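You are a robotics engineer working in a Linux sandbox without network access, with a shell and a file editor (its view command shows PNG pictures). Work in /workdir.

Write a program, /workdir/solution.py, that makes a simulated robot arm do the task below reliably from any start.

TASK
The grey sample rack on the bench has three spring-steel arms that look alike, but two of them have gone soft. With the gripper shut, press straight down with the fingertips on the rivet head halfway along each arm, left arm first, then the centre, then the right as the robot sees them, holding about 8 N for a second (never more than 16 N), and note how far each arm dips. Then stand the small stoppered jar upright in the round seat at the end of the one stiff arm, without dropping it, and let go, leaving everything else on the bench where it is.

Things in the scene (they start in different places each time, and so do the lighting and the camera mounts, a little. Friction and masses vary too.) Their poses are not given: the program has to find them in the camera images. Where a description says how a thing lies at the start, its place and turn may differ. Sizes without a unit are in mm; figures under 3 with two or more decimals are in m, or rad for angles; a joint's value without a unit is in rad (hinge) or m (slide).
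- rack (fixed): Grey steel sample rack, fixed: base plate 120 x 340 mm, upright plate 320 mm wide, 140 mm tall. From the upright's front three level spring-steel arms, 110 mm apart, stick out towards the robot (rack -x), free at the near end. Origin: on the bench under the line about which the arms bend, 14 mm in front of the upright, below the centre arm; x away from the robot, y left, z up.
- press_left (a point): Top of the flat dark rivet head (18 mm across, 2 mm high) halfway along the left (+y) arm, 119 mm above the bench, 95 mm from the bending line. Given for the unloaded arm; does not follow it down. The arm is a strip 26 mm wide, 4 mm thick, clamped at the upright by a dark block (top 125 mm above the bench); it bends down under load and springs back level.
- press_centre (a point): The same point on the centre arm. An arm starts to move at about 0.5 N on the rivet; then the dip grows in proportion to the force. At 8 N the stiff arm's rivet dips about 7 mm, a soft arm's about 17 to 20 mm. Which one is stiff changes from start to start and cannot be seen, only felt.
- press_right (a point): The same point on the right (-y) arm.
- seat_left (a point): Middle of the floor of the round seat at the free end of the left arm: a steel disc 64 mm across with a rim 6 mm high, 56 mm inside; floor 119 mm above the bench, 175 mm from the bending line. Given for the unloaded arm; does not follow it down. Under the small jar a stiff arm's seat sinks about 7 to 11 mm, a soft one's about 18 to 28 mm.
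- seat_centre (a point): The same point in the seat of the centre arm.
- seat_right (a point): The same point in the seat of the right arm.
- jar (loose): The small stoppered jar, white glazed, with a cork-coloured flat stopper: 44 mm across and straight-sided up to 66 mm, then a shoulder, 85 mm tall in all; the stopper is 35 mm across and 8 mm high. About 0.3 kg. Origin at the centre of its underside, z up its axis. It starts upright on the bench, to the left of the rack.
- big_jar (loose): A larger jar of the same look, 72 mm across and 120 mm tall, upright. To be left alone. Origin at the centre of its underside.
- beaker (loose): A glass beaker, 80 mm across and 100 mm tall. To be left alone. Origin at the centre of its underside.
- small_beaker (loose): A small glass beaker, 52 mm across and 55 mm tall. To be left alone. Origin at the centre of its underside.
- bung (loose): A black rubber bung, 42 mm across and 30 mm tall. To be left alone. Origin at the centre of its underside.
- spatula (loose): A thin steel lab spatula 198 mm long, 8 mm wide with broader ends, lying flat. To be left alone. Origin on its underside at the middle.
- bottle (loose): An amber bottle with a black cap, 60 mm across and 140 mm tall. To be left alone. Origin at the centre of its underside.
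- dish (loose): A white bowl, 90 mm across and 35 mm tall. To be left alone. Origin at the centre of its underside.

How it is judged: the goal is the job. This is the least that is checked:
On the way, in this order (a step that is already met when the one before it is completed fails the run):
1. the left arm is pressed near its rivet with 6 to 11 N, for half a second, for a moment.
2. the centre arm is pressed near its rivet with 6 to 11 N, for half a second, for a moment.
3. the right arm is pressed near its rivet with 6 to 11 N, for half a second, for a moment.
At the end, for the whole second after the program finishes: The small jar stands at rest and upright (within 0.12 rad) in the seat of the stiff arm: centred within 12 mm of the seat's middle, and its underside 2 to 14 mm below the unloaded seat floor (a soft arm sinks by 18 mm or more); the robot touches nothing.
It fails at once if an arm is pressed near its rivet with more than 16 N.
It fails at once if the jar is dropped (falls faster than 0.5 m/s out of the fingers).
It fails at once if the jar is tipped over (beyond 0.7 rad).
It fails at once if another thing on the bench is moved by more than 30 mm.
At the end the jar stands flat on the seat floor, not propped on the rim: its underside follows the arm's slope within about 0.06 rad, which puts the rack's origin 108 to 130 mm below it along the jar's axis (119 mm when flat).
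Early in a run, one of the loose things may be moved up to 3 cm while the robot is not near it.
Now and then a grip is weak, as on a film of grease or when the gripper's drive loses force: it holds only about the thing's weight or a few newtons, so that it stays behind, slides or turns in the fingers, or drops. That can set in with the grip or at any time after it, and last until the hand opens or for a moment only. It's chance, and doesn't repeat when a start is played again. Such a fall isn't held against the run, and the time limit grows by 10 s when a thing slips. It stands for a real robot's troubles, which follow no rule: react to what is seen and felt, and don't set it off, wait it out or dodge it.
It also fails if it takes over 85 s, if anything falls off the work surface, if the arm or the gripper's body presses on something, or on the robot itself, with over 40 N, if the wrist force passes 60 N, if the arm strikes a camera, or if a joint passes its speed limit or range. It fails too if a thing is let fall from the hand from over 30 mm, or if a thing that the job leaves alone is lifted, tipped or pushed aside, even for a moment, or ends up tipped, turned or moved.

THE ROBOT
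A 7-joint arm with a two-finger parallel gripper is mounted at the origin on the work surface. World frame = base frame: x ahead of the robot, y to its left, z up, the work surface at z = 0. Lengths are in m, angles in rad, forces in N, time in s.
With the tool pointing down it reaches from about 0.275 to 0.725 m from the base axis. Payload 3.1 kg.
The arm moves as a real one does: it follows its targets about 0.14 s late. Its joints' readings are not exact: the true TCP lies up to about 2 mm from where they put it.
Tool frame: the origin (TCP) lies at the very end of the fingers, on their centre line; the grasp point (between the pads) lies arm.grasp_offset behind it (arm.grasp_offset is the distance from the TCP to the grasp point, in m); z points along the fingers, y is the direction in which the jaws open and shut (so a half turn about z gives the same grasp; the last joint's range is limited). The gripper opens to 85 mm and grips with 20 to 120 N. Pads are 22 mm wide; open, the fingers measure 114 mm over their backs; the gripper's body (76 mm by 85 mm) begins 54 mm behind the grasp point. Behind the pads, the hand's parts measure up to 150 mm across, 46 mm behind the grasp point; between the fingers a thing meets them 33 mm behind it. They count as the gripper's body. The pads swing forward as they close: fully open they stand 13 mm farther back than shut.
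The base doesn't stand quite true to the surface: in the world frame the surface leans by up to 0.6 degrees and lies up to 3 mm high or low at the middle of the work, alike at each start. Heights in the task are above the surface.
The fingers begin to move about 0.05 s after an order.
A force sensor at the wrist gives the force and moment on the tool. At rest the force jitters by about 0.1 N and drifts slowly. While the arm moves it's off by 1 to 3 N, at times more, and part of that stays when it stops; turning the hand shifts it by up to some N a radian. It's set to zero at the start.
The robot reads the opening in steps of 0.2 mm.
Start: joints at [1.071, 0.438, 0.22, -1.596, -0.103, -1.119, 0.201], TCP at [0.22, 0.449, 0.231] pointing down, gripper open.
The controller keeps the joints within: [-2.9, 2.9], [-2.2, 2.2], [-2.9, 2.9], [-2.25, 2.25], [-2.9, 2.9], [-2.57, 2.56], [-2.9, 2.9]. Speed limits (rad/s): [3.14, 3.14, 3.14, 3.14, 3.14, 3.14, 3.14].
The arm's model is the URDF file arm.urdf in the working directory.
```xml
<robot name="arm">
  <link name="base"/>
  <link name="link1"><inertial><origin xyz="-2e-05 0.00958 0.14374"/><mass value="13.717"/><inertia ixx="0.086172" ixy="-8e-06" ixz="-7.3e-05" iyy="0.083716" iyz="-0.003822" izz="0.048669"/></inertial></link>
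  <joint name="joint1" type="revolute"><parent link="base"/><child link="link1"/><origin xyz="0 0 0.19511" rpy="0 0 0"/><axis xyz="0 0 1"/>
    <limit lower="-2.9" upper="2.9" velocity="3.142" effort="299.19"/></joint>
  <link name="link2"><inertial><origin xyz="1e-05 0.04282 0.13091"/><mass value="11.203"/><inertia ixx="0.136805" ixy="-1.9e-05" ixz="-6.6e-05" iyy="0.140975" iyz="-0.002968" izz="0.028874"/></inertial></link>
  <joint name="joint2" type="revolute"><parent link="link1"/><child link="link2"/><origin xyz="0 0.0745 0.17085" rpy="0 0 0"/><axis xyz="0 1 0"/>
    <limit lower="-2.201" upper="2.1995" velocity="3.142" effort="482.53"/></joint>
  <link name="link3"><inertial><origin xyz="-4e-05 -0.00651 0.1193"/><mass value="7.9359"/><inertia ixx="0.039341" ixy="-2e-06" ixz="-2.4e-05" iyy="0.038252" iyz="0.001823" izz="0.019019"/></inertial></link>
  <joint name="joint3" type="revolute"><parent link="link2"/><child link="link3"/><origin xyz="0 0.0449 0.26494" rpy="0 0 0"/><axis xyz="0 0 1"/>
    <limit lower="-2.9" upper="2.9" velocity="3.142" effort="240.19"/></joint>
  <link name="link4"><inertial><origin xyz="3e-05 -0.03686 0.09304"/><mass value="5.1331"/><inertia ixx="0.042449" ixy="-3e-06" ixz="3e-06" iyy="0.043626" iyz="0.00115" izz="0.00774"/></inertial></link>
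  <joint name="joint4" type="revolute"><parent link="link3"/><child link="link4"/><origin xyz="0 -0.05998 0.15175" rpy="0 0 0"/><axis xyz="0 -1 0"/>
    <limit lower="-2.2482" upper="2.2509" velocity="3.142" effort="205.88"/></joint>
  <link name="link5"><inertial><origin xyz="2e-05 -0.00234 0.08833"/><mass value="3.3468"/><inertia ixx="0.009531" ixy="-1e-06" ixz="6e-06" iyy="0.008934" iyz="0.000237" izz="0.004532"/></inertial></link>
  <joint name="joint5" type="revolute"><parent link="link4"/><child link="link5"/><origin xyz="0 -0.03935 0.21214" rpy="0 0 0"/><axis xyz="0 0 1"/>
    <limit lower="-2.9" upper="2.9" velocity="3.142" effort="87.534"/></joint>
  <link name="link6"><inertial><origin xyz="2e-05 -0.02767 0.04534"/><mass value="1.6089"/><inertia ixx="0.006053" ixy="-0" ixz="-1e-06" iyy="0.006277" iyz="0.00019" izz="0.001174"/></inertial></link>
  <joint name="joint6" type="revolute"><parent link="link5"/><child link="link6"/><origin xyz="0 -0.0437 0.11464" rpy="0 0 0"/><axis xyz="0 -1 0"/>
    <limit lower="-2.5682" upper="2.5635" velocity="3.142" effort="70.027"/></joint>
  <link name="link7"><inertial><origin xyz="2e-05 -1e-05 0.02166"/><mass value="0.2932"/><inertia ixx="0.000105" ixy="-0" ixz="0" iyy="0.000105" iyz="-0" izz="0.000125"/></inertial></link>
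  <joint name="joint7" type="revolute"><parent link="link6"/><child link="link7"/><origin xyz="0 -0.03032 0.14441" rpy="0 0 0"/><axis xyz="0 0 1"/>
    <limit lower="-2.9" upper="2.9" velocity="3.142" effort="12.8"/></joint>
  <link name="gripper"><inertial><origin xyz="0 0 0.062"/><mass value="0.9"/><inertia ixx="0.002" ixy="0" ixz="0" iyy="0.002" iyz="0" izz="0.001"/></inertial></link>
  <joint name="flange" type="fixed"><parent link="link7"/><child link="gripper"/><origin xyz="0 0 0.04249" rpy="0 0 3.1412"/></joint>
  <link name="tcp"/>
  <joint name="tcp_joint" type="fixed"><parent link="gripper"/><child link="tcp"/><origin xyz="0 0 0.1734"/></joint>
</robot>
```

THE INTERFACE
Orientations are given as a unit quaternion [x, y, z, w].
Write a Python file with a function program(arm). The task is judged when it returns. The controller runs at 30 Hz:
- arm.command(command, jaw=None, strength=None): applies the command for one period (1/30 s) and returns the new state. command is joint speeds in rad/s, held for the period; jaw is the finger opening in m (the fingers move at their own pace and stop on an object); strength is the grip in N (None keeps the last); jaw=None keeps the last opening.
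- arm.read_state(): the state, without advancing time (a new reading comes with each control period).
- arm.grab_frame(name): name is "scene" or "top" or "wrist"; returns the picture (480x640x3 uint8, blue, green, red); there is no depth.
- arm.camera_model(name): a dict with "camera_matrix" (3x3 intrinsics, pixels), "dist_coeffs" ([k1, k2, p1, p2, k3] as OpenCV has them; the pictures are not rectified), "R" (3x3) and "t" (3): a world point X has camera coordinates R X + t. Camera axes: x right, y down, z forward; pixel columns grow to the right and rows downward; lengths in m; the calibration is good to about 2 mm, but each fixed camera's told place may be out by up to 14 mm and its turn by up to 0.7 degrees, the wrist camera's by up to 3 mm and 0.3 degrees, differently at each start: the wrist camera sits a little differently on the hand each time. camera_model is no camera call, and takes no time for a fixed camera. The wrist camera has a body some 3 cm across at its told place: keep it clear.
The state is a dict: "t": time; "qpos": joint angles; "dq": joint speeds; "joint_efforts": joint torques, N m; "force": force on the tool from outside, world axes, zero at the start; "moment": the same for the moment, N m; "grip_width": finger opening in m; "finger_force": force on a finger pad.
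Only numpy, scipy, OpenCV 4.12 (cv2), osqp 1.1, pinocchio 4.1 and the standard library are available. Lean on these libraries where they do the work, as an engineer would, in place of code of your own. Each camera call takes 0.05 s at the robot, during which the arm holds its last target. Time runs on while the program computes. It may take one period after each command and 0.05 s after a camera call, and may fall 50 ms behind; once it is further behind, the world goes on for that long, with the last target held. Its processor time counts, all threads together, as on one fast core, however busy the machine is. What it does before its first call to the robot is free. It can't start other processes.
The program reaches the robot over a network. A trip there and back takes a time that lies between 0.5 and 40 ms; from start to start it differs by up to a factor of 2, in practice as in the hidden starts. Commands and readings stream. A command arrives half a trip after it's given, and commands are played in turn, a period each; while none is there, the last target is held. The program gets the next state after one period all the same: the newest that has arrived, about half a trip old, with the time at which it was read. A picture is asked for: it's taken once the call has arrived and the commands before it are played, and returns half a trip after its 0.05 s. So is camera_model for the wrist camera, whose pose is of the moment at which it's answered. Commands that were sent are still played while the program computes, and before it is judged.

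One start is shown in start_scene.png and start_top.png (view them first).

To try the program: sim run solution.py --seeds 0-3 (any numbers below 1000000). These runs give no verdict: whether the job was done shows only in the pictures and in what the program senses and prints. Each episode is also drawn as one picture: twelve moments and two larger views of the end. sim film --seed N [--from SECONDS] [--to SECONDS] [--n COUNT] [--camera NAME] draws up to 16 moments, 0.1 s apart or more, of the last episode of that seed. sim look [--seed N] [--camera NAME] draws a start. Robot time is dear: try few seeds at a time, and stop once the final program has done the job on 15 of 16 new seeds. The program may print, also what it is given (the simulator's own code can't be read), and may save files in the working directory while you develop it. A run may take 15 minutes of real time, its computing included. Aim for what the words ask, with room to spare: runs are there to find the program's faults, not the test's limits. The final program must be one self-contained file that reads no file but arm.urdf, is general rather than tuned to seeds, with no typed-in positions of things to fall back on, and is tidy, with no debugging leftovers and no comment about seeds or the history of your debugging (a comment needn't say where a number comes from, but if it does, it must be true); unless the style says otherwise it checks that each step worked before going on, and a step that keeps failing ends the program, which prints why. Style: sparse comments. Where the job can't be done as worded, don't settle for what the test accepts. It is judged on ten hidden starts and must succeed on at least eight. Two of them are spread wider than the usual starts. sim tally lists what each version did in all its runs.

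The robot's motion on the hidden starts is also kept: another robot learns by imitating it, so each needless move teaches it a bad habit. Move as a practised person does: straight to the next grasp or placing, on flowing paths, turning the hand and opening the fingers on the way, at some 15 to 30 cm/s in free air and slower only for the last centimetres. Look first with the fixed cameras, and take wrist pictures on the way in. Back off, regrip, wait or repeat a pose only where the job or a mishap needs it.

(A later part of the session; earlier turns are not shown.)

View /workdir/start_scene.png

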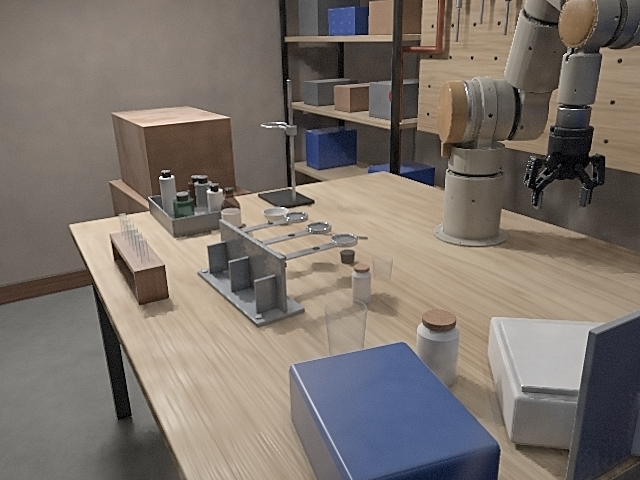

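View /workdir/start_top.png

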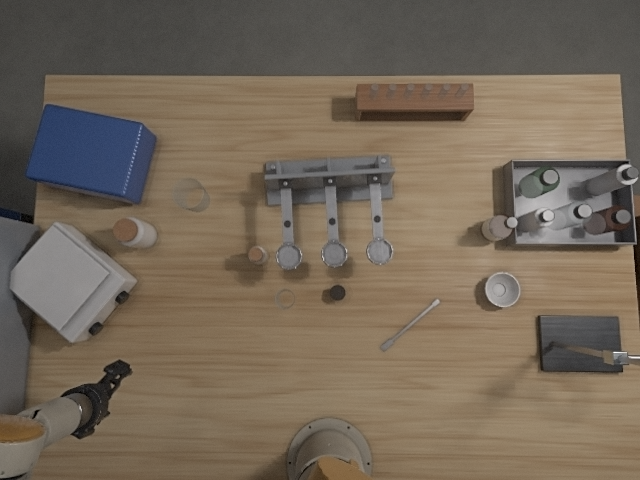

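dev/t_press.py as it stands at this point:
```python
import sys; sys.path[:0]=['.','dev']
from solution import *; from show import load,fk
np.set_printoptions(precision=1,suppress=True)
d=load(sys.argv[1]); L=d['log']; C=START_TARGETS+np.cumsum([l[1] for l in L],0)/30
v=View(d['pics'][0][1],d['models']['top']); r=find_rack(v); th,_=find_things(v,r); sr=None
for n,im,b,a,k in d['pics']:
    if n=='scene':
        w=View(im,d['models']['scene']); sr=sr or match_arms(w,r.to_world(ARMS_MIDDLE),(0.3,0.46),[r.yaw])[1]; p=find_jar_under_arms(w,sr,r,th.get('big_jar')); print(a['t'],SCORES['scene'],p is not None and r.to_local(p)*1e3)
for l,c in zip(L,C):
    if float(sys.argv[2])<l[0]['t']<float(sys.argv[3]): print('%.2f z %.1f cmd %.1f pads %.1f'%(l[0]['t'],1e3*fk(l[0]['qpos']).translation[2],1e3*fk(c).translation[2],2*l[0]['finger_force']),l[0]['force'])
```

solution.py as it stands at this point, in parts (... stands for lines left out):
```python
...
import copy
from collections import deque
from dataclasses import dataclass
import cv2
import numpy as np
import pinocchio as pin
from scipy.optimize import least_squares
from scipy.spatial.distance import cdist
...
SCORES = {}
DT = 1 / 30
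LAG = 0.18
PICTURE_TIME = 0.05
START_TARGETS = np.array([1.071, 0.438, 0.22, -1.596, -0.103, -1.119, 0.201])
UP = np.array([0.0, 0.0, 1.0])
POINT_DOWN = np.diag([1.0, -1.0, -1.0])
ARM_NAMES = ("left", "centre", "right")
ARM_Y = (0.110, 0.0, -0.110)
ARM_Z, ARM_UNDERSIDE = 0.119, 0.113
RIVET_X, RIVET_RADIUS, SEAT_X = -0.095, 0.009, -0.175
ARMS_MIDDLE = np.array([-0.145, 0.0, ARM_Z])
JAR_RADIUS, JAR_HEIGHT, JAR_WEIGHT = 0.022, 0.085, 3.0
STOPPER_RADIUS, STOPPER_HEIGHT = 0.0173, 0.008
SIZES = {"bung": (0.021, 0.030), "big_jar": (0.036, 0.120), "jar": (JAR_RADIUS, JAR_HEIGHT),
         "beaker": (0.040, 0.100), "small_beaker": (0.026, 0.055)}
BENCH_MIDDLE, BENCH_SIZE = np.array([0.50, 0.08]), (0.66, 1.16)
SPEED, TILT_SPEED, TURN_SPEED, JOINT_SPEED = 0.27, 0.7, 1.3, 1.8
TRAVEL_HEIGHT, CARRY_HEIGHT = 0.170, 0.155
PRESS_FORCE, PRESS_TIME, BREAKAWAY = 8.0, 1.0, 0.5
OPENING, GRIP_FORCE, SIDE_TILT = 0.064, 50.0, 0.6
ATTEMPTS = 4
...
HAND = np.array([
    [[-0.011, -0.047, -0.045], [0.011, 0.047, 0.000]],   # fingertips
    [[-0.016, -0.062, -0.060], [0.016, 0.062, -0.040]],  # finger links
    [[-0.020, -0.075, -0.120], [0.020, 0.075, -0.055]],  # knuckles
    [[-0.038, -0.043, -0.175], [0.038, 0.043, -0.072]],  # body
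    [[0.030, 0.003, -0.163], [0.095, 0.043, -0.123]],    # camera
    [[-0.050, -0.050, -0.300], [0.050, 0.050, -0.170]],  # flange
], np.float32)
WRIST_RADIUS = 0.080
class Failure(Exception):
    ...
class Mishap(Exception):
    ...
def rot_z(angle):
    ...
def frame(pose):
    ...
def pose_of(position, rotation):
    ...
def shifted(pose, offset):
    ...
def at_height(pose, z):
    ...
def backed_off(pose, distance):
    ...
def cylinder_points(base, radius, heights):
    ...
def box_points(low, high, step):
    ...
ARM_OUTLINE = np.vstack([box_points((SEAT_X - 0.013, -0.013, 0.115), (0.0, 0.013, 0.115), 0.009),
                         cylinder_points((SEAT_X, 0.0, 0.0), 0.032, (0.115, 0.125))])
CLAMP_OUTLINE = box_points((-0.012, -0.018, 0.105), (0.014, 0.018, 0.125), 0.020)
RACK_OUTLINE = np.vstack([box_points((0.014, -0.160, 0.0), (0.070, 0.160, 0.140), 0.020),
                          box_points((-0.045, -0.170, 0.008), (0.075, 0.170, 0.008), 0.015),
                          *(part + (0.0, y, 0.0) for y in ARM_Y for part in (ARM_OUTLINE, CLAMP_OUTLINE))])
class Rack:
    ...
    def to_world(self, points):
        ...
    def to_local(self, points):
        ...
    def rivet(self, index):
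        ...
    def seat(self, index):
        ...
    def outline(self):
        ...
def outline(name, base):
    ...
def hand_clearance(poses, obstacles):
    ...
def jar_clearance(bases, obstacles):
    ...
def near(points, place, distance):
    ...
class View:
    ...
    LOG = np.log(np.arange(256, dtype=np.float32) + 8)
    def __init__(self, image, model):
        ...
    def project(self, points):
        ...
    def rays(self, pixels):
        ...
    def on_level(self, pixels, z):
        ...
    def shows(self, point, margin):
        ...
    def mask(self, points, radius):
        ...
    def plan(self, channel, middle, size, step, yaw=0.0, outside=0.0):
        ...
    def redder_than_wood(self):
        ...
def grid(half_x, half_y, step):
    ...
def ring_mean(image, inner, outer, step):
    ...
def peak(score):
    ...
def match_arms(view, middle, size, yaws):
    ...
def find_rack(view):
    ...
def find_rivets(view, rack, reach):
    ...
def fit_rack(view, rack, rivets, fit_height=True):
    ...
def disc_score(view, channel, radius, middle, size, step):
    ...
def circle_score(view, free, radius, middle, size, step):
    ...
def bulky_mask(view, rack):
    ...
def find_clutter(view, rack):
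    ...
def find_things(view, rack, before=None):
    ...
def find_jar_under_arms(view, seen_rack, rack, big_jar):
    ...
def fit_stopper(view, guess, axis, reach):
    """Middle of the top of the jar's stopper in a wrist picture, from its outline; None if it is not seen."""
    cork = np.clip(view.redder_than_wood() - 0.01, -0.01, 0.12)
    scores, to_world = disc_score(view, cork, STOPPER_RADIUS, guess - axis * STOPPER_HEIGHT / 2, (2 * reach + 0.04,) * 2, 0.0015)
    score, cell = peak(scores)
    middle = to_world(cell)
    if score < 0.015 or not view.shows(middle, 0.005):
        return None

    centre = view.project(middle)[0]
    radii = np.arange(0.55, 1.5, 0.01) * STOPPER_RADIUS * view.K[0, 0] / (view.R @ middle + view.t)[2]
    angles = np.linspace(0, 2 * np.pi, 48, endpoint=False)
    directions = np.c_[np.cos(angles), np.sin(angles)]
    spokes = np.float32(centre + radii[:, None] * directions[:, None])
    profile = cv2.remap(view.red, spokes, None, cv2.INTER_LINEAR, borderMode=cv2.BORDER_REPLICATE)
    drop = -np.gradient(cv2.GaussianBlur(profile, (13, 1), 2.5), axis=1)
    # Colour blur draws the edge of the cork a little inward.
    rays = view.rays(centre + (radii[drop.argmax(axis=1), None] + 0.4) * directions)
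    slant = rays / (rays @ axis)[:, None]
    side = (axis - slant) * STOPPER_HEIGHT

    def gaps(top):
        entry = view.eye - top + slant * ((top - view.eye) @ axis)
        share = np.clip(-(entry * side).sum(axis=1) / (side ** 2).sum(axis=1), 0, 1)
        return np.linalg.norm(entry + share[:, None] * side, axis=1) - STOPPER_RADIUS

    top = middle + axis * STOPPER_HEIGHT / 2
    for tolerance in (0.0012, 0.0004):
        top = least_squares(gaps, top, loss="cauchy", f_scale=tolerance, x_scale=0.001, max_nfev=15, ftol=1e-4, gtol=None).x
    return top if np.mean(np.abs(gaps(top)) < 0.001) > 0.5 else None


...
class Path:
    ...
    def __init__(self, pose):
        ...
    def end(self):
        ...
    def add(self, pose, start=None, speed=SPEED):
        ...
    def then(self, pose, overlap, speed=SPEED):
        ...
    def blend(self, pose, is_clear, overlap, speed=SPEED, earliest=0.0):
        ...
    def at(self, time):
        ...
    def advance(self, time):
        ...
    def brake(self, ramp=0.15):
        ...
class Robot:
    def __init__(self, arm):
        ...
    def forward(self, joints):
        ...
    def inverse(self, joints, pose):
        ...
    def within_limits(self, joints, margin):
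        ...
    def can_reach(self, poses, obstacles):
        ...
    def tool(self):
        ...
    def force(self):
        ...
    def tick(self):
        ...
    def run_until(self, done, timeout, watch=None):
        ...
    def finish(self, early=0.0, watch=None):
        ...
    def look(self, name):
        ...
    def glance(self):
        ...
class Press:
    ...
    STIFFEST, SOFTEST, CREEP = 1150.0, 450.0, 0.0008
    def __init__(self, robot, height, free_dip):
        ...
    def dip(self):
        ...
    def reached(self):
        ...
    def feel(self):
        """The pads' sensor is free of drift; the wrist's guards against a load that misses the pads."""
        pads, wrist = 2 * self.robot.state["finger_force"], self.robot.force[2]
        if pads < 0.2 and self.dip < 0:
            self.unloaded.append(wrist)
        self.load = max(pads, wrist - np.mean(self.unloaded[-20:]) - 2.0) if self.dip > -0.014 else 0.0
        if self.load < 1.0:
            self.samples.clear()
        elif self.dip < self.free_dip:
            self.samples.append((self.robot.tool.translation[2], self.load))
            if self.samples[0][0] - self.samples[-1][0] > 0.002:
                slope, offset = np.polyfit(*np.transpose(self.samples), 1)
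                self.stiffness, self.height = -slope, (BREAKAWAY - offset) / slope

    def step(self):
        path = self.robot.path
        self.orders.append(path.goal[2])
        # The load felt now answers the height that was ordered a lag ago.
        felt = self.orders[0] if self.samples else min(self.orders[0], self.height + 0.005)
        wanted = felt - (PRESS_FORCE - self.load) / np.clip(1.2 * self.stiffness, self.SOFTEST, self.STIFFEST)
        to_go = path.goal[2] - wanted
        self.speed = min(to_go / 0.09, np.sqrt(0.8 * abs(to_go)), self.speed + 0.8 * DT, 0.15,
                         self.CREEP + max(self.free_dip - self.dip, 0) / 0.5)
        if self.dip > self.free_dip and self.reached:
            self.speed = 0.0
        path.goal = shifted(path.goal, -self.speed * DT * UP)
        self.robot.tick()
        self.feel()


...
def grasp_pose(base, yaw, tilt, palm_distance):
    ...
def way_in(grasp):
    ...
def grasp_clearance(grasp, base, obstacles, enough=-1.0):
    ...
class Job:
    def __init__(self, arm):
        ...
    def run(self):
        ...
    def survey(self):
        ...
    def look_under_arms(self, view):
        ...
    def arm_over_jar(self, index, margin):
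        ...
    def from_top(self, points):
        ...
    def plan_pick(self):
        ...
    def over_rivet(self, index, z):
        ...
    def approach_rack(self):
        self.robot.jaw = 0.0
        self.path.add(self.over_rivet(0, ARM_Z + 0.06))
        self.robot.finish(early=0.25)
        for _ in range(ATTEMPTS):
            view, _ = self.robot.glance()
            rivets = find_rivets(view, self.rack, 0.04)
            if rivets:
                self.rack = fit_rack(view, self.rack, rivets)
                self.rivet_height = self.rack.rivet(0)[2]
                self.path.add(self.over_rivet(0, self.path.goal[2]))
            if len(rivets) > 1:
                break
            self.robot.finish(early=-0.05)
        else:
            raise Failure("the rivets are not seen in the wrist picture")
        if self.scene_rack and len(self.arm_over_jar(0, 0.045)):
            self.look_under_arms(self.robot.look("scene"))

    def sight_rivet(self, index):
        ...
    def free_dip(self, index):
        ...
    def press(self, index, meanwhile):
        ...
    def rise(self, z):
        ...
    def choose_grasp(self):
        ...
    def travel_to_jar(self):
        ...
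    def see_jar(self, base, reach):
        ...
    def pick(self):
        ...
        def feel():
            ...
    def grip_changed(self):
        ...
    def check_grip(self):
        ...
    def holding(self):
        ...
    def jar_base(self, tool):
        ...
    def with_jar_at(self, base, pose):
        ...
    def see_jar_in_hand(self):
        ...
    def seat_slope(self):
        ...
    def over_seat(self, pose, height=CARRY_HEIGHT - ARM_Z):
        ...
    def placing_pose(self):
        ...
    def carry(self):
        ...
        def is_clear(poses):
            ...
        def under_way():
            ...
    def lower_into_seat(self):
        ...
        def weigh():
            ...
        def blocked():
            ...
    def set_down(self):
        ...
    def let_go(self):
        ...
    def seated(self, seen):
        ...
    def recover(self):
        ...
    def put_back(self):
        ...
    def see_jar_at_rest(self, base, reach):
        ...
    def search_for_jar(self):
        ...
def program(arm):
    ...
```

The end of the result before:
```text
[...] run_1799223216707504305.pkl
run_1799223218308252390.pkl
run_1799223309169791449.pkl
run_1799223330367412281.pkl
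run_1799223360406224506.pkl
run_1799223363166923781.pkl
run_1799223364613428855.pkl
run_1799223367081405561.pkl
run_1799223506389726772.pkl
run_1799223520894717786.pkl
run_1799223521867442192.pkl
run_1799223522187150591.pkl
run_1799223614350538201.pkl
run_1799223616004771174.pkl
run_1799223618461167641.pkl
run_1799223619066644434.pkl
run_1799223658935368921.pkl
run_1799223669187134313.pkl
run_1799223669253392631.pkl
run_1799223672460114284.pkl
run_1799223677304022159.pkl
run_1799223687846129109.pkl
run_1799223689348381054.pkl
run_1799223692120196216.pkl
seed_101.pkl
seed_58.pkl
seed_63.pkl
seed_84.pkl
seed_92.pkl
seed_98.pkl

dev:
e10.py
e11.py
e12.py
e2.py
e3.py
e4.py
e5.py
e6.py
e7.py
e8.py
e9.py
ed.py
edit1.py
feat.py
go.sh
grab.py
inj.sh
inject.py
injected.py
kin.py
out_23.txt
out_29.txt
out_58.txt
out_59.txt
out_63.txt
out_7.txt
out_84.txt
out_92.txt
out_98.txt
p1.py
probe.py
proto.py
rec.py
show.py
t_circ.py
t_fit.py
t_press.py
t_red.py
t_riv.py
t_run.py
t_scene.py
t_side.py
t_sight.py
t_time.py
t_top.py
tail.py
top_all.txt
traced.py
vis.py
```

```bash
cd /workdir && python dev/t_press.py data/run_1799223658935368921.pkl 1.8 4.2; cat dev/show.py dev/inject.py dev/t_fit.py dev/t_run.py
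```

```text
0.25 0.039769455790519714 [-171.3  168.6    0. ]
2.3167 0.043047964572906494 [-151.3  171.2    0. ]
1.82 z 197.8 cmd 191.9 pads 0.0 [-0.9 -0.6 -0.3]
1.85 z 196.9 cmd 191.0 pads 0.0 [-0.9  1.3  0.9]
1.88 z 196.0 cmd 190.0 pads 0.0 [-0.4 -0.   0.1]
1.92 z 195.1 cmd 189.0 pads 0.0 [-0.2 -0.4 -0.1]
1.95 z 194.1 cmd 188.1 pads 0.0 [ 2.2  1.5 -1. ]
1.98 z 193.2 cmd 187.1 pads 0.0 [-0.7  1.5 -2.5]
2.02 z 192.3 cmd 186.2 pads 0.0 [-3.2  0.3  0.5]
2.05 z 191.3 cmd 185.2 pads 0.0 [-2.7 -1.8  2. ]
2.08 z 190.2 cmd 184.3 pads 0.0 [-0.9 -0.4 -1.3]
2.12 z 189.1 cmd 183.3 pads 0.0 [ 1.  -0.6 -2.3]
2.15 z 188.1 cmd 182.4 pads 0.0 [-0.1  0.3 -2.9]
2.18 z 187.1 cmd 181.6 pads 0.0 [ 0.2 -0.2 -2. ]
2.22 z 186.1 cmd 180.9 pads 0.0 [ 0.6  0.  -1.8]
2.35 z 181.9 cmd 179.4 pads 0.0 [ 1.9 -2.2 -0.7]
2.38 z 181.4 cmd 177.2 pads 0.0 [ 0.9 -2.5 -0.3]
2.42 z 181.3 cmd 174.1 pads 0.0 [-1.  -0.7  0.1]
2.45 z 181.1 cmd 170.3 pads 0.0 [-2.   0.8  1.3]
2.48 z 180.1 cmd 165.8 pads 0.0 [-1.9  1.5  0.7]
2.52 z 178.2 cmd 160.7 pads 0.0 [-1.   1.1  1.1]
2.55 z 175.4 cmd 155.7 pads 0.0 [1.1 1.  3.4]
2.58 z 171.5 cmd 150.7 pads 0.0 [-0.6  1.5  2.9]
2.62 z 166.7 cmd 145.7 pads 0.0 [-1.2 -1.6  1.6]
2.65 z 161.6 cmd 140.7 pads 0.0 [0.1 0.6 1.6]
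2.68 z 156.8 cmd 135.7 pads 0.0 [0.3 0.5 1.1]
2.72 z 151.9 cmd 131.0 pads 0.0 [-0.2  0.4  0.4]
2.75 z 146.8 cmd 126.8 pads 0.0 [ 0.4 -0.3 -0.2]
2.78 z 141.4 cmd 123.1 pads 0.0 [-0.8 -1.  -0.5]
2.82 z 136.2 cmd 119.8 pads 0.0 [-1.4 -1.1 -0.5]
2.85 z 131.3 cmd 117.0 pads 0.0 [-0.8 -1.1 -0.8]
2.88 z 127.0 cmd 114.8 pads 0.0 [-1.2 -0.9 -1.4]
2.92 z 123.3 cmd 113.5 pads 0.0 [ 0.2  0.1 -1. ]
2.95 z 120.1 cmd 112.6 pads 0.0 [-0.8 -0.2 -1.4]
2.98 z 117.5 cmd 112.0 pads 2.5 [-0.4  0.7  1.5]
3.02 z 115.6 cmd 113.1 pads 2.4 [-1.8  1.2  1.4]
3.05 z 114.3 cmd 113.4 pads 2.7 [-1.8  1.5  2.5]
3.08 z 113.6 cmd 113.4 pads 2.8 [-1.1  1.1  2. ]
3.12 z 113.4 cmd 113.6 pads 2.6 [-1.8  1.5  2.5]
3.15 z 113.6 cmd 114.1 pads 2.5 [-2.6  2.   2.3]
3.18 z 113.9 cmd 115.0 pads 2.5 [-2.1  1.2  2.7]
3.22 z 113.8 cmd 116.4 pads 2.6 [-2.   1.4  2.6]
3.25 z 113.7 cmd 118.5 pads 2.6 [-1.3  1.7  2.3]
3.28 z 113.6 cmd 121.2 pads 2.6 [-1.   1.7  2.1]
3.32 z 113.7 cmd 124.4 pads 2.5 [-1.6  1.7  2.5]
3.35 z 113.9 cmd 128.2 pads 2.3 [1.  1.6 1. ]
3.38 z 114.6 cmd 132.4 pads 1.6 [1.9 1.  0.6]
3.42 z 116.3 cmd 137.0 pads 0.2 [-0.7 -0.8 -0.3]
3.45 z 119.5 cmd 141.7 pads 0.0 [-1.7 -0.9 -1. ]
3.48 z 123.8 cmd 146.4 pads 0.0 [-1.  -1.2 -0.5]
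3.52 z 129.0 cmd 150.9 pads 0.0 [-1.3 -0.1  0. ]
3.55 z 134.7 cmd 155.1 pads 0.0 [-1.5 -0.4  0.5]
3.58 z 140.4 cmd 158.9 pads 0.0 [-1.3  1.2 -0.3]
3.62 z 145.9 cmd 162.2 pads 0.0 [-0.   2.1  0.5]
3.65 z 150.9 cmd 164.9 pads 0.0 [0.1 1.8 0.5]
3.68 z 155.4 cmd 166.9 pads 0.0 [0.  1.9 1.5]
3.72 z 159.3 cmd 168.4 pads 0.0 [0.7 1.7 0.8]
3.75 z 162.5 cmd 169.3 pads 0.0 [ 1.8  0.  -1.2]
3.78 z 165.1 cmd 169.8 pads 0.0 [1.4 0.5 0.3]
3.82 z 167.0 cmd 170.0 pads 0.0 [0.3 0.4 0.4]
3.85 z 168.3 cmd 170.0 pads 0.0 [0.  0.4 0.3]
import sys,pickle,glob,cv2,numpy as np
sys.path.insert(0,'dev')
from kin import fk
def load(k=-1): return pickle.load(open(sorted(glob.glob('data/run_*'))[k] if isinstance(k,int) else k,'rb'))
def plot(t,series,W=1900,H=230):
    out=[]
    for name,Y in series:
        Y=np.array(Y).reshape(len(t),-1); im=np.full((H,W,3),255,np.uint8); lo,hi=Y.min(),Y.max()+1e-9
        X=(t-t[0])/(t[-1]-t[0])*(W-70)+60
        for s in np.arange(np.ceil(t[0]),t[-1]):
            x=int((s-t[0])/(t[-1]-t[0])*(W-70)+60); cv2.line(im,(x,0),(x,H),(225,)*3); cv2.putText(im,'%d'%s,(x,H-2),0,.35,(0,0,0))
        for v in np.linspace(lo,hi,6):
            y=int(H-15-(v-lo)/(hi-lo)*(H-30)); cv2.line(im,(60,y),(W,y),(225,)*3); cv2.putText(im,'%.3g'%v,(2,y+4),0,.4,(0,0,0))
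        for j in range(Y.shape[1]): cv2.polylines(im,[np.int32(np.c_[X,H-15-(Y[:,j]-lo)/(hi-lo)*(H-30)])],False,[(0,0,220),(0,160,0),(220,0,0)][j%3],1,cv2.LINE_AA)
        cv2.putText(im,name,(70,14),0,.5,(0,0,0)); out.append(im)
    return np.vstack(out)
if __name__=='__main__':
    a=sys.argv[1] if len(sys.argv)>1 else '-1'
    d=load(a if 'pkl' in a else int(a)); S=[l[0] for l in d['log']]; t=np.array([s['t'] for s in S])
    P=np.array([fk(s['qpos']).translation for s in S]); Q=S[0]['qpos']+np.cumsum([l[1] for l in d['log']],0)/30; C=np.array([fk(q).translation for q in Q])
    V=np.linalg.norm(P[2:]-P[:-2],axis=1)/np.maximum(t[2:]-t[:-2],1e-3)
    cv2.imwrite('plot.png',plot(t,[('z',np.c_[P[:,2],C[:,2]]),('speed',np.r_[0,V,0]),('err mm',np.clip((P-C)*1e3,-3,3)),('force',[s['force'] for s in S]),('moment',[s['moment'] for s in S]),('grip mm, finger N',[(s['grip_width']*1e3,s['finger_force']) for s in S])]))
    ims=[]
    for n,im,b,a,k in d['pics']:
        im=im.copy(); cv2.putText(im,'%d %s %.2f'%(len(ims),n,a['t']),(5,25),0,.8,(0,255,0),2); ims.append(cv2.resize(im,(480,360),interpolation=cv2.INTER_AREA))
    while len(ims)%4: ims.append(ims[0]*0)
    cv2.imwrite('m.png',np.vstack([np.hstack(ims[i:i+4]) for i in range(0,len(ims),4)]))

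# dev only: force the jaws open once, a given time after the first grip
_cmd=_Rec.command
def _faulty(s,c,jaw=None,strength=None):
    st=s.a.read_state()
    if not hasattr(s,'t0') and st['finger_force']>30: s.t0=st['t']
    if hasattr(s,'t0') and _AT<st['t']-s.t0<_AT+_FOR and jaw==0: jaw=_JAW
    return _cmd(s,c,jaw,strength)
_Rec.command=_faulty
import sys,time; sys.path[:0]=['.','dev']
from solution import *; from show import load,fk
np.set_printoptions(precision=1,suppress=True)
d=load(0); wm=d['models']['wrist']; mount=pin.SE3(wm['R'],wm['t'])*fk(d['pics'][0][2]['qpos'])
for i in range(8,22):
    n,im,b,a,k=d['pics'][i]; T=fk(b['qpos']); C=mount*T.inverse(); t=time.process_time(); v=View(im,{**wm,'R':C.rotation,'t':C.translation})
    g=np.array([0.4138,0.2457,0.085]) if i<15 else T.translation+[0,0,.04] if i<21 else np.array([.444,-.191,.195])
    p=fit_stopper(v,g,UP,0.04,1); print(i,p is not None and (p*1e3,T.actInv(p)*1e3),'%.0f ms'%(1e3*(time.process_time()-t)))
    r=Rack(np.array([0.6155,-0.207,0]),-0.104); t=time.process_time(); rv=find_rivets(v,r,0.02)
    if rv: f=fit_rack(v,r,rv); print('    rack',list(rv),f.origin*1e3,np.degrees(f.yaw).round(2),f.seat(1)*1e3,'%.0f ms'%(1e3*(time.process_time()-t)))
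import sys,time; sys.path[:0]=['.','dev']
from solution import *; from show import load,fk
np.set_printoptions(precision=1,suppress=True)
out=[]
for f in sys.argv[1:]:
    d=load(f); tops=[p[1] for p in d['pics'] if p[0]=='top']; v=View(tops[0],d['models']['top']); r=find_rack(v); th,sc=find_things(v,r); v2=View(tops[1],d['models']['top']); th2,sc2=find_things(v2,r,th)
    print({k:round(x,2) for k,x in sc.items()},{k:round(x,2) for k,x in sc2.items()})
    row=[]
    for im,o in ((tops[0],th),(tops[1],th2)):
        im=im.copy()
        for k in o: cv2.circle(im,tuple(v.project(o[k]+UP*SIZES[k][1])[0].round().astype(int).tolist()),int(SIZES[k][0]*480),(0,0,255),1)
        row.append(cv2.resize(im[120:380,60:460],None,fx=2,fy=2))
    out.append(np.hstack(row))
    wm=d['models']['wrist']; mount=pin.SE3(wm['R'],wm['t'])*fk(d['pics'][0][2]['qpos'])
    for n,im,b,a,k in d['pics']:
        if n!='wrist': continue
        T=fk(b['qpos']); C=mount*T.inverse(); w=View(im,{**wm,'R':C.rotation,'t':C.translation}); rv=find_rivets(w,r,0.04 if a['t']<5 else 0.012)
        if rv: r=fit_rack(w,r,rv); print('  t %.1f rack'%a['t'],list(rv),r.origin*1e3,np.degrees(r.yaw).round(2))
    S=[l[0] for l in d['log']]
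    for a,b in zip(S,S[1:]):
        if a['finger_force']<0.1<b['finger_force'] and b['grip_width']<0.003: print('  touch z %.1f'%(1e3*fk(b['qpos']).translation[2]))
cv2.imwrite('m.png',np.vstack(out))
```

```bash
cd /workdir && cat > dev/t_damp.py <<'E'
import sys,glob; sys.path[:0]=['.','dev']
from solution import *; from show import load,fk
np.set_printoptions(precision=1,suppress=True)
for f in sorted(glob.glob('data/run_*'))[-12:]:
    d=load(f); S=[l[0] for l in d['log']]; t=np.array([s['t'] for s in S]); z=np.array([fk(s['qpos']).translation[2] for s in S]); F=np.array([2*s['finger_force']*(s['grip_width']<0.003) for s in S])
    v=-np.r_[0,np.diff(z)/np.maximum(np.diff(t),1e-3)]
    e=np.flatnonzero(np.diff(np.r_[0,F>0.3,0])).reshape(-1,2); print(f)
    for a,b in e:
        if b-a<10: continue
        b=a+np.argmax(F[a:b]>7.6)+12; 
        s=slice(a,b); A=np.c_[np.ones(b-a),z[s]]; p=np.linalg.lstsq(A,F[s],rcond=None)[0]; B=np.c_[A,v[s]]; q=np.linalg.lstsq(B,F[s],rcond=None)[0]
        print('  v0 %.0f z_before %.1f z0 %.1f F0 %.1f | k %.0f h %.1f | k %.0f h %.1f c %.1f res %.2f'%(v[a]*1e3,z[a-1]*1e3,z[a]*1e3,F[a],-p[1],(0.5-p[0])/p[1]*1e3,-q[1],(0.5-q[0])/q[1]*1e3,q[2],np.std(B@q-F[s])))
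E
python dev/t_damp.py
```

```text
data/run_1799223614350538201.pkl
  v0 47 z_before 119.4 z0 117.8 F0 2.2 | k 416 h 119.2 | k 437 h 118.1 c 14.4 res 0.16
  v0 25 z_before 117.9 z0 117.0 F0 1.2 | k 476 h 118.8 | k 505 h 117.8 c 11.9 res 0.03
  v0 15 z_before 117.8 z0 117.3 F0 1.1 | k 1062 h 117.9 | k 1098 h 117.7 c 8.0 res 0.01
data/run_1799223616004771174.pkl
  v0 15 z_before 118.5 z0 118.0 F0 0.6 | k 482 h 118.9 | k 503 h 118.2 c 12.8 res 0.05
  v0 21 z_before 118.5 z0 117.8 F0 0.5 | k 435 h 118.9 | k 460 h 117.8 c 12.8 res 0.06
  v0 19 z_before 118.2 z0 117.6 F0 1.0 | k 1072 h 118.2 | k 1132 h 117.8 c 12.3 res 0.03
data/run_1799223618461167641.pkl
  v0 40 z_before 118.6 z0 117.2 F0 1.2 | k 535 h 118.0 | k 637 h 116.1 c 38.7 res 0.20
  v0 23 z_before 118.1 z0 117.4 F0 1.2 | k 1061 h 118.3 | k 1131 h 117.8 c 12.8 res 0.03
  v0 17 z_before 118.1 z0 117.6 F0 0.9 | k 425 h 118.8 | k 443 h 117.9 c 10.8 res 0.04
data/run_1799223619066644434.pkl
  v0 38 z_before 118.9 z0 117.6 F0 1.2 | k 507 h 118.5 | k 631 h 116.1 c 48.4 res 0.30
  v0 19 z_before 118.2 z0 117.6 F0 0.9 | k 424 h 119.1 | k 448 h 118.1 c 12.2 res 0.04
  v0 26 z_before 117.9 z0 117.0 F0 1.8 | k 1059 h 118.2 | k 1090 h 118.0 c 5.1 res 0.01
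data/run_1799223658935368921.pkl
  v0 78 z_before 120.1 z0 117.5 F0 2.5 | k 36 h 171.0 | k 168 h 125.8 c 6.2 res 0.10
data/run_1799223669187134313.pkl
  v0 35 z_before 117.6 z0 116.5 F0 2.5 | k 1053 h 118.4 | k 1082 h 118.2 c 5.5 res 0.03
  v0 16 z_before 117.9 z0 117.4 F0 0.9 | k 429 h 118.8 | k 447 h 117.9 c 11.0 res 0.04
  v0 21 z_before 118.3 z0 117.6 F0 1.6 | k 473 h 119.0 | k 493 h 118.2 c 9.8 res 0.14
data/run_1799223669253392631.pkl
  v0 61 z_before 119.1 z0 117.0 F0 0.8 | k 476 h 118.6 | k 483 h 118.3 c 3.1 res 0.13
  v0 16 z_before 118.0 z0 117.4 F0 0.8 | k 1094 h 117.9 | k 1153 h 117.6 c 12.6 res 0.03
  v0 21 z_before 118.2 z0 117.5 F0 1.1 | k 408 h 118.7 | k 426 h 117.8 c 12.7 res 0.09
data/run_1799223672460114284.pkl
  v0 35 z_before 117.4 z0 116.2 F0 1.6 | k 483 h 118.5 | k 504 h 117.8 c 11.1 res 0.03
  v0 12 z_before 118.0 z0 117.6 F0 0.5 | k 1088 h 117.9 | k 1145 h 117.5 c 15.3 res 0.04
  v0 16 z_before 117.8 z0 117.3 F0 0.7 | k 430 h 118.5 | k 451 h 117.5 c 12.1 res 0.05
data/run_1799223677304022159.pkl
  v0 39 z_before 117.3 z0 116.0 F0 2.7 | k 1102 h 118.0 | k 1131 h 117.8 c 5.1 res 0.03
  v0 15 z_before 117.6 z0 117.1 F0 0.9 | k 427 h 118.5 | k 446 h 117.6 c 11.5 res 0.04
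  v0 16 z_before 117.7 z0 117.2 F0 0.8 | k 481 h 118.4 | k 505 h 117.5 c 11.9 res 0.03
data/run_1799223687846129109.pkl
  v0 27 z_before 118.7 z0 117.7 F0 1.5 | k 469 h 118.8 | k 487 h 118.1 c 12.0 res 0.09
  v0 17 z_before 117.9 z0 117.4 F0 0.8 | k 1077 h 117.9 | k 1145 h 117.5 c 14.2 res 0.03
  v0 13 z_before 117.6 z0 117.2 F0 0.8 | k 426 h 118.5 | k 444 h 117.6 c 11.6 res 0.04
data/run_1799223689348381054.pkl
  v0 51 z_before 119.1 z0 117.4 F0 1.0 | k 1085 h 118.3 | k 1003 h 118.8 c -14.2 res 0.08
  v0 20 z_before 118.5 z0 117.8 F0 0.3 | k 487 h 118.6 | k 516 h 117.6 c 14.4 res 0.08
  v0 16 z_before 117.9 z0 117.4 F0 0.9 | k 425 h 118.9 | k 447 h 117.9 c 11.5 res 0.04
data/run_1799223692120196216.pkl
  v0 56 z_before 119.7 z0 117.9 F0 1.8 | k 1017 h 118.5 | k 1109 h 117.9 c 16.6 res 0.08
  v0 20 z_before 117.8 z0 117.1 F0 1.1 | k 431 h 118.8 | k 452 h 117.8 c 10.7 res 0.04
  v0 28 z_before 117.6 z0 116.7 F0 1.4 | k 481 h 118.6 | k 511 h 117.6 c 11.4 res 0.04
```

```bash
cd /workdir && cat > dev/e13.py <<'E'
from ed import *
between('''        if self.load < 1.0:
            self.samples.clear()''','''    def step(self):''','''        if self.load < 1.0:
            self.samples.clear()
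        elif self.dip < self.free_dip:
            self.samples.append((self.robot.tool.translation[2], self.load))
            heights, loads = np.transpose(self.samples)
            if pads > 0.2:
                self.height = max(self.height, heights[-1])
            # The jolt of the first touch spoils a fit over a short range.
            if loads[-1] - loads[0] > 2.0 and heights[0] - heights[-1] > 0.002:
                slope, offset = np.polyfit(heights, loads, 1)
                self.stiffness, self.height = -slope, (BREAKAWAY - offset) / slope

''')
rep('''                self.rivet_height = self.rack.rivet(0)[2]
''','')
save()
E
cat dev/ed.py; PYTHONPATH=dev python dev/e13.py; grep -n "def feel" -A22 solution.py | head -40
cat > dev/t_hand.py <<'E'
import sys,time,glob; sys.path[:0]=['.','dev']
import solution
from solution import *; from show import load,fk
np.set_printoptions(precision=1,suppress=True)
ims=[]
for f in sorted(glob.glob('data/run_*'))[1:]:
    d=load(f); wm=d['models']['wrist']; mount=pin.SE3(wm['R'],wm['t'])*fk(d['pics'][0][2]['qpos']); row=[]
    S=[l[0] for l in d['log']]; g=[s for s in S if s['finger_force']>30]
    if not g: continue
    G=fk(g[0]['qpos']); ax=G.rotation.T@UP; P=G.actInv(np.r_[G.translation[:2],0.084])
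    if ax[2]>-0.99: continue
    for n,im,b,a,k in d['pics']:
        if n!='wrist' or a['finger_force']<30: continue
        T=fk(b['qpos']); C=mount*T.inverse(); v=View(im,{**wm,'R':C.rotation,'t':C.translation})
        p=fit_stopper(v,T.act(P),T.rotation@ax,0.015); row.append(str(p is not None and T.actInv(p)*1e3))
        if len(row)==1:
            im=im.copy()
            if p is not None:
                for q in v.project(T.act(np.zeros(3))*0+(cylinder_points(np.zeros(3),STOPPER_RADIUS,(0,))+p)): cv2.circle(im,tuple(q.round().astype(int).tolist()),2,(0,255,0),-1)
            cv2.putText(im,f[-10:-4],(170,230),0,.7,(0,0,255),2); ims.append(im[200:,160:560])
    print(f[-10:-4],P*1e3,*row)
while len(ims)%5: ims.append(ims[0]*0)
cv2.imwrite('m.png',np.vstack([np.hstack(ims[i:i+5]) for i in range(0,len(ims),5)]))
E
python dev/t_hand.py
```

```text
s=open('solution.py').read()
def between(a,b,new):
    global s
    i=s.index(a); j=s.index(b,i) if b else len(s); s=s[:i]+new+s[j:]
def rep(a,b):
    global s
    assert s.count(a)==1,a; s=s.replace(a,b)
def save(): open('solution.py','w').write(s)
572:    def feel(self):
573-        """The pads' sensor is free of drift; the wrist's guards against a load that misses the pads."""
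574-        pads, wrist = 2 * self.robot.state["finger_force"], self.robot.force[2]
575-        if pads < 0.2 and self.dip < 0:
576-            self.unloaded.append(wrist)
577-        self.load = max(pads, wrist - np.mean(self.unloaded[-20:]) - 2.0) if self.dip > -0.014 else 0.0
578-        if self.load < 1.0:
579-            self.samples.clear()
580-        elif self.dip < self.free_dip:
581-            self.samples.append((self.robot.tool.translation[2], self.load))
582-            heights, loads = np.transpose(self.samples)
583-            if pads > 0.2:
584-                self.height = max(self.height, heights[-1])
585-            # The jolt of the first touch spoils a fit over a short range.
586-            if loads[-1] - loads[0] > 2.0 and heights[0] - heights[-1] > 0.002:
587-                slope, offset = np.polyfit(heights, loads, 1)
588-                self.stiffness, self.height = -slope, (BREAKAWAY - offset) / slope
589-
590-    def step(self):
591-        path = self.robot.path
592-        self.orders.append(path.goal[2])
593-        # The load felt now answers the height that was ordered a lag ago.
594-        felt = self.orders[0] if self.samples else min(self.orders[0], self.height + 0.005)
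--
863:        def feel():
864-            if np.linalg.norm(robot.force - unloaded) > 12 or robot.state["finger_force"] > 3:
865-                raise Mishap("the hand touched something on its way to the jar")
866-
867-        robot.finish(early=-0.03, watch=feel)
868-        robot.jaw = 0.0
869-        robot.run_until(lambda: robot.state["finger_force"] > 0.7 * GRIP_FORCE, 0.6)
870-        robot.tick()
871-        self.width = robot.state["grip_width"]
872-        self.stopper_in_hand = robot.tool.actInv(self.jar + JAR_HEIGHT * UP)
873-        self.axis_in_hand = robot.tool.rotation.T @ UP
874-        if abs(self.width - 2 * JAR_RADIUS) > 0.004:
875-            raise Mishap("the jar is not between the pads")
876-        self.check_grip()
877-
878-    # -- carrying and placing
862588 [  0.2  -0.  -41.6] [  0.9  -3.5 -38.5] [  0.7  -3.5 -38.2]
843930 [  0.2  -0.  -42.6] [  2.4  -1.  -41.6] [  2.4  -0.9 -41.6]
504305 [  0.1   0.  -40.7] [ -0.5  -1.  -38.8] [ -0.8  -1.1 -38.4]
791449 [  0.1  -0.1 -41. ] [ -0.5  -1.1 -38.4] [ -1.   -1.3 -37.3]
412281 [  0.2  -0.  -39.5]
442192 [  0.1  -0.1 -39.1] [  0.9  -1.5 -39.5] [  0.8  -1.7 -39.6]
538201 [  0.1  -0.  -40. ] [  0.8  -1.6 -41.9] [  0.6  -1.7 -41.7]
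134313 [  0.2  -0.  -40.1] [ -1.   -1.7 -39.1] [ -1.6  -2.  -38. ]
392631 [  0.2  -0.  -40.9] [ -0.   -2.6 -39.9] [ -0.4  -2.8 -39.3]
114284 [  0.1  -0.1 -41. ] [  3.5  -1.3 -43.8] [  1.7  -2.3 -39.7]
022159 [  0.1   0.  -40.6] [ -0.2  -1.7 -40.6] [ -0.2  -1.6 -40.8]
129109 [  0.1  -0.  -41. ] [  0.2  -3.1 -40.9] [ -0.2  -3.2 -40.7]
381054 [  0.1  -0.  -40.1] [  1.1  -1.3 -39.6] [  1.   -1.5 -39.5]
196216 [  0.2  -0.  -40.4] [ -5.4  -6.4 -32.3] [ -5.3  -6.5 -32.5]
```

View /workdir/m.png

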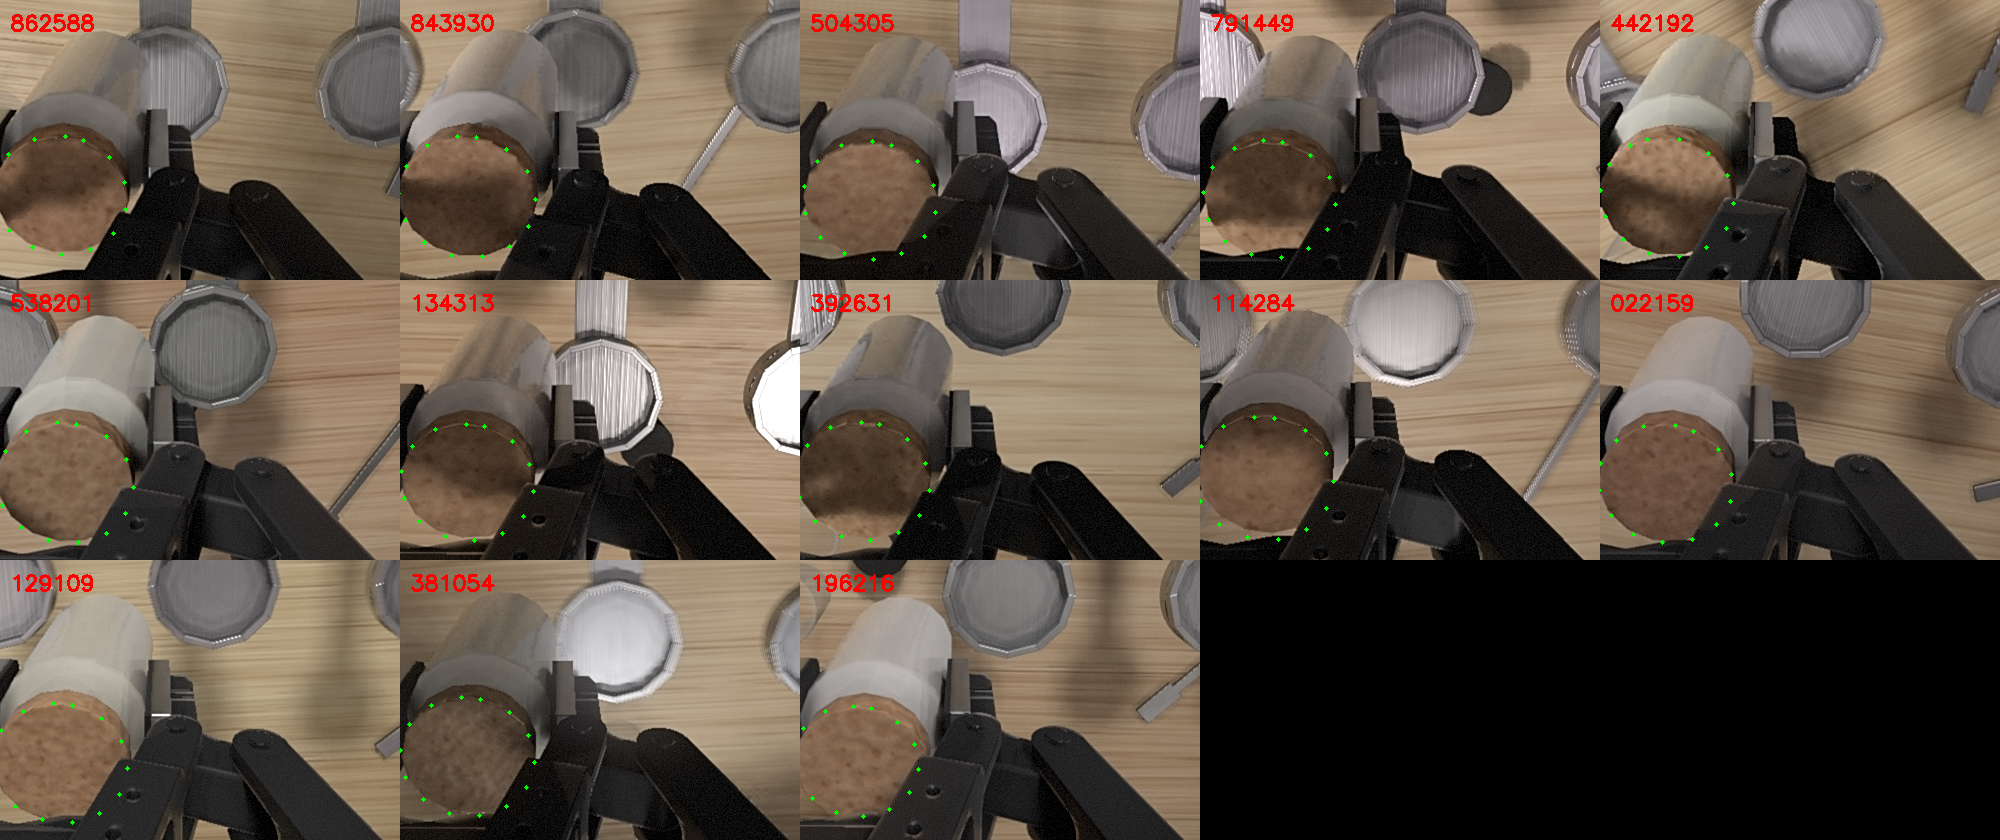

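```bash
cd /workdir && cat > dev/e14.py <<'E'
from ed import *
between('''    # Colour blur draws the edge of the cork a little inward.''','''    slant = rays /''','''    edge = radii[drop.argmax(axis=1), None]
    outside = np.float32(centre + (edge + 5) * directions)[None]
    unhidden = cv2.remap(view.light, outside, None, cv2.INTER_LINEAR)[0] > np.median(view.light[::4, ::4]) - 0.7
    if unhidden.mean() < 0.35:
        return None
    # Colour blur draws the edge of the cork a little inward.
    rays = view.rays((centre + (edge + 0.4) * directions)[unhidden])
''')
save()
E
PYTHONPATH=dev python dev/e14.py; python dev/t_hand.py
```

```text
862588 [  0.2  -0.  -41.6] [  0.4  -3.3 -38. ] [  0.4  -3.4 -37.9]
843930 [  0.2  -0.  -42.6] [  2.1  -0.8 -41.3] [  2.2  -0.8 -41.4]
504305 [  0.1   0.  -40.7] [ -0.9  -1.  -38. ] [ -1.   -1.  -38.3]
791449 [  0.1  -0.1 -41. ] False [ -0.2  -0.3 -39.5]
412281 [  0.2  -0.  -39.5]
442192 [  0.1  -0.1 -39.1] [  0.8  -1.3 -39.6] [  0.5  -1.5 -39.3]
538201 [  0.1  -0.  -40. ] [  0.5  -1.6 -41.4] [  0.4  -1.5 -41.5]
134313 [  0.2  -0.  -40.1] [ -1.7  -1.8 -37.8] [ -1.8  -1.8 -37.7]
392631 [  0.2  -0.  -40.9] [ -0.5  -2.6 -39.2] [ -0.7  -2.7 -38.9]
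114284 [  0.1  -0.1 -41. ] [  1.4  -2.  -39.2] [  1.4  -2.1 -39.3]
022159 [  0.1   0.  -40.6] [ -0.2  -1.5 -40.7] [ -0.5  -1.6 -40.5]
129109 [  0.1  -0.  -41. ] [  0.3  -2.8 -41.5] [  0.2  -2.8 -41.6]
381054 [  0.1  -0.  -40.1] [  0.4  -1.4 -38.3] [  0.6  -1.4 -39. ]
196216 [  0.2  -0.  -40.4] [ -3.   -3.6 -36.8] [ -1.5  -3.1 -39.8]
```

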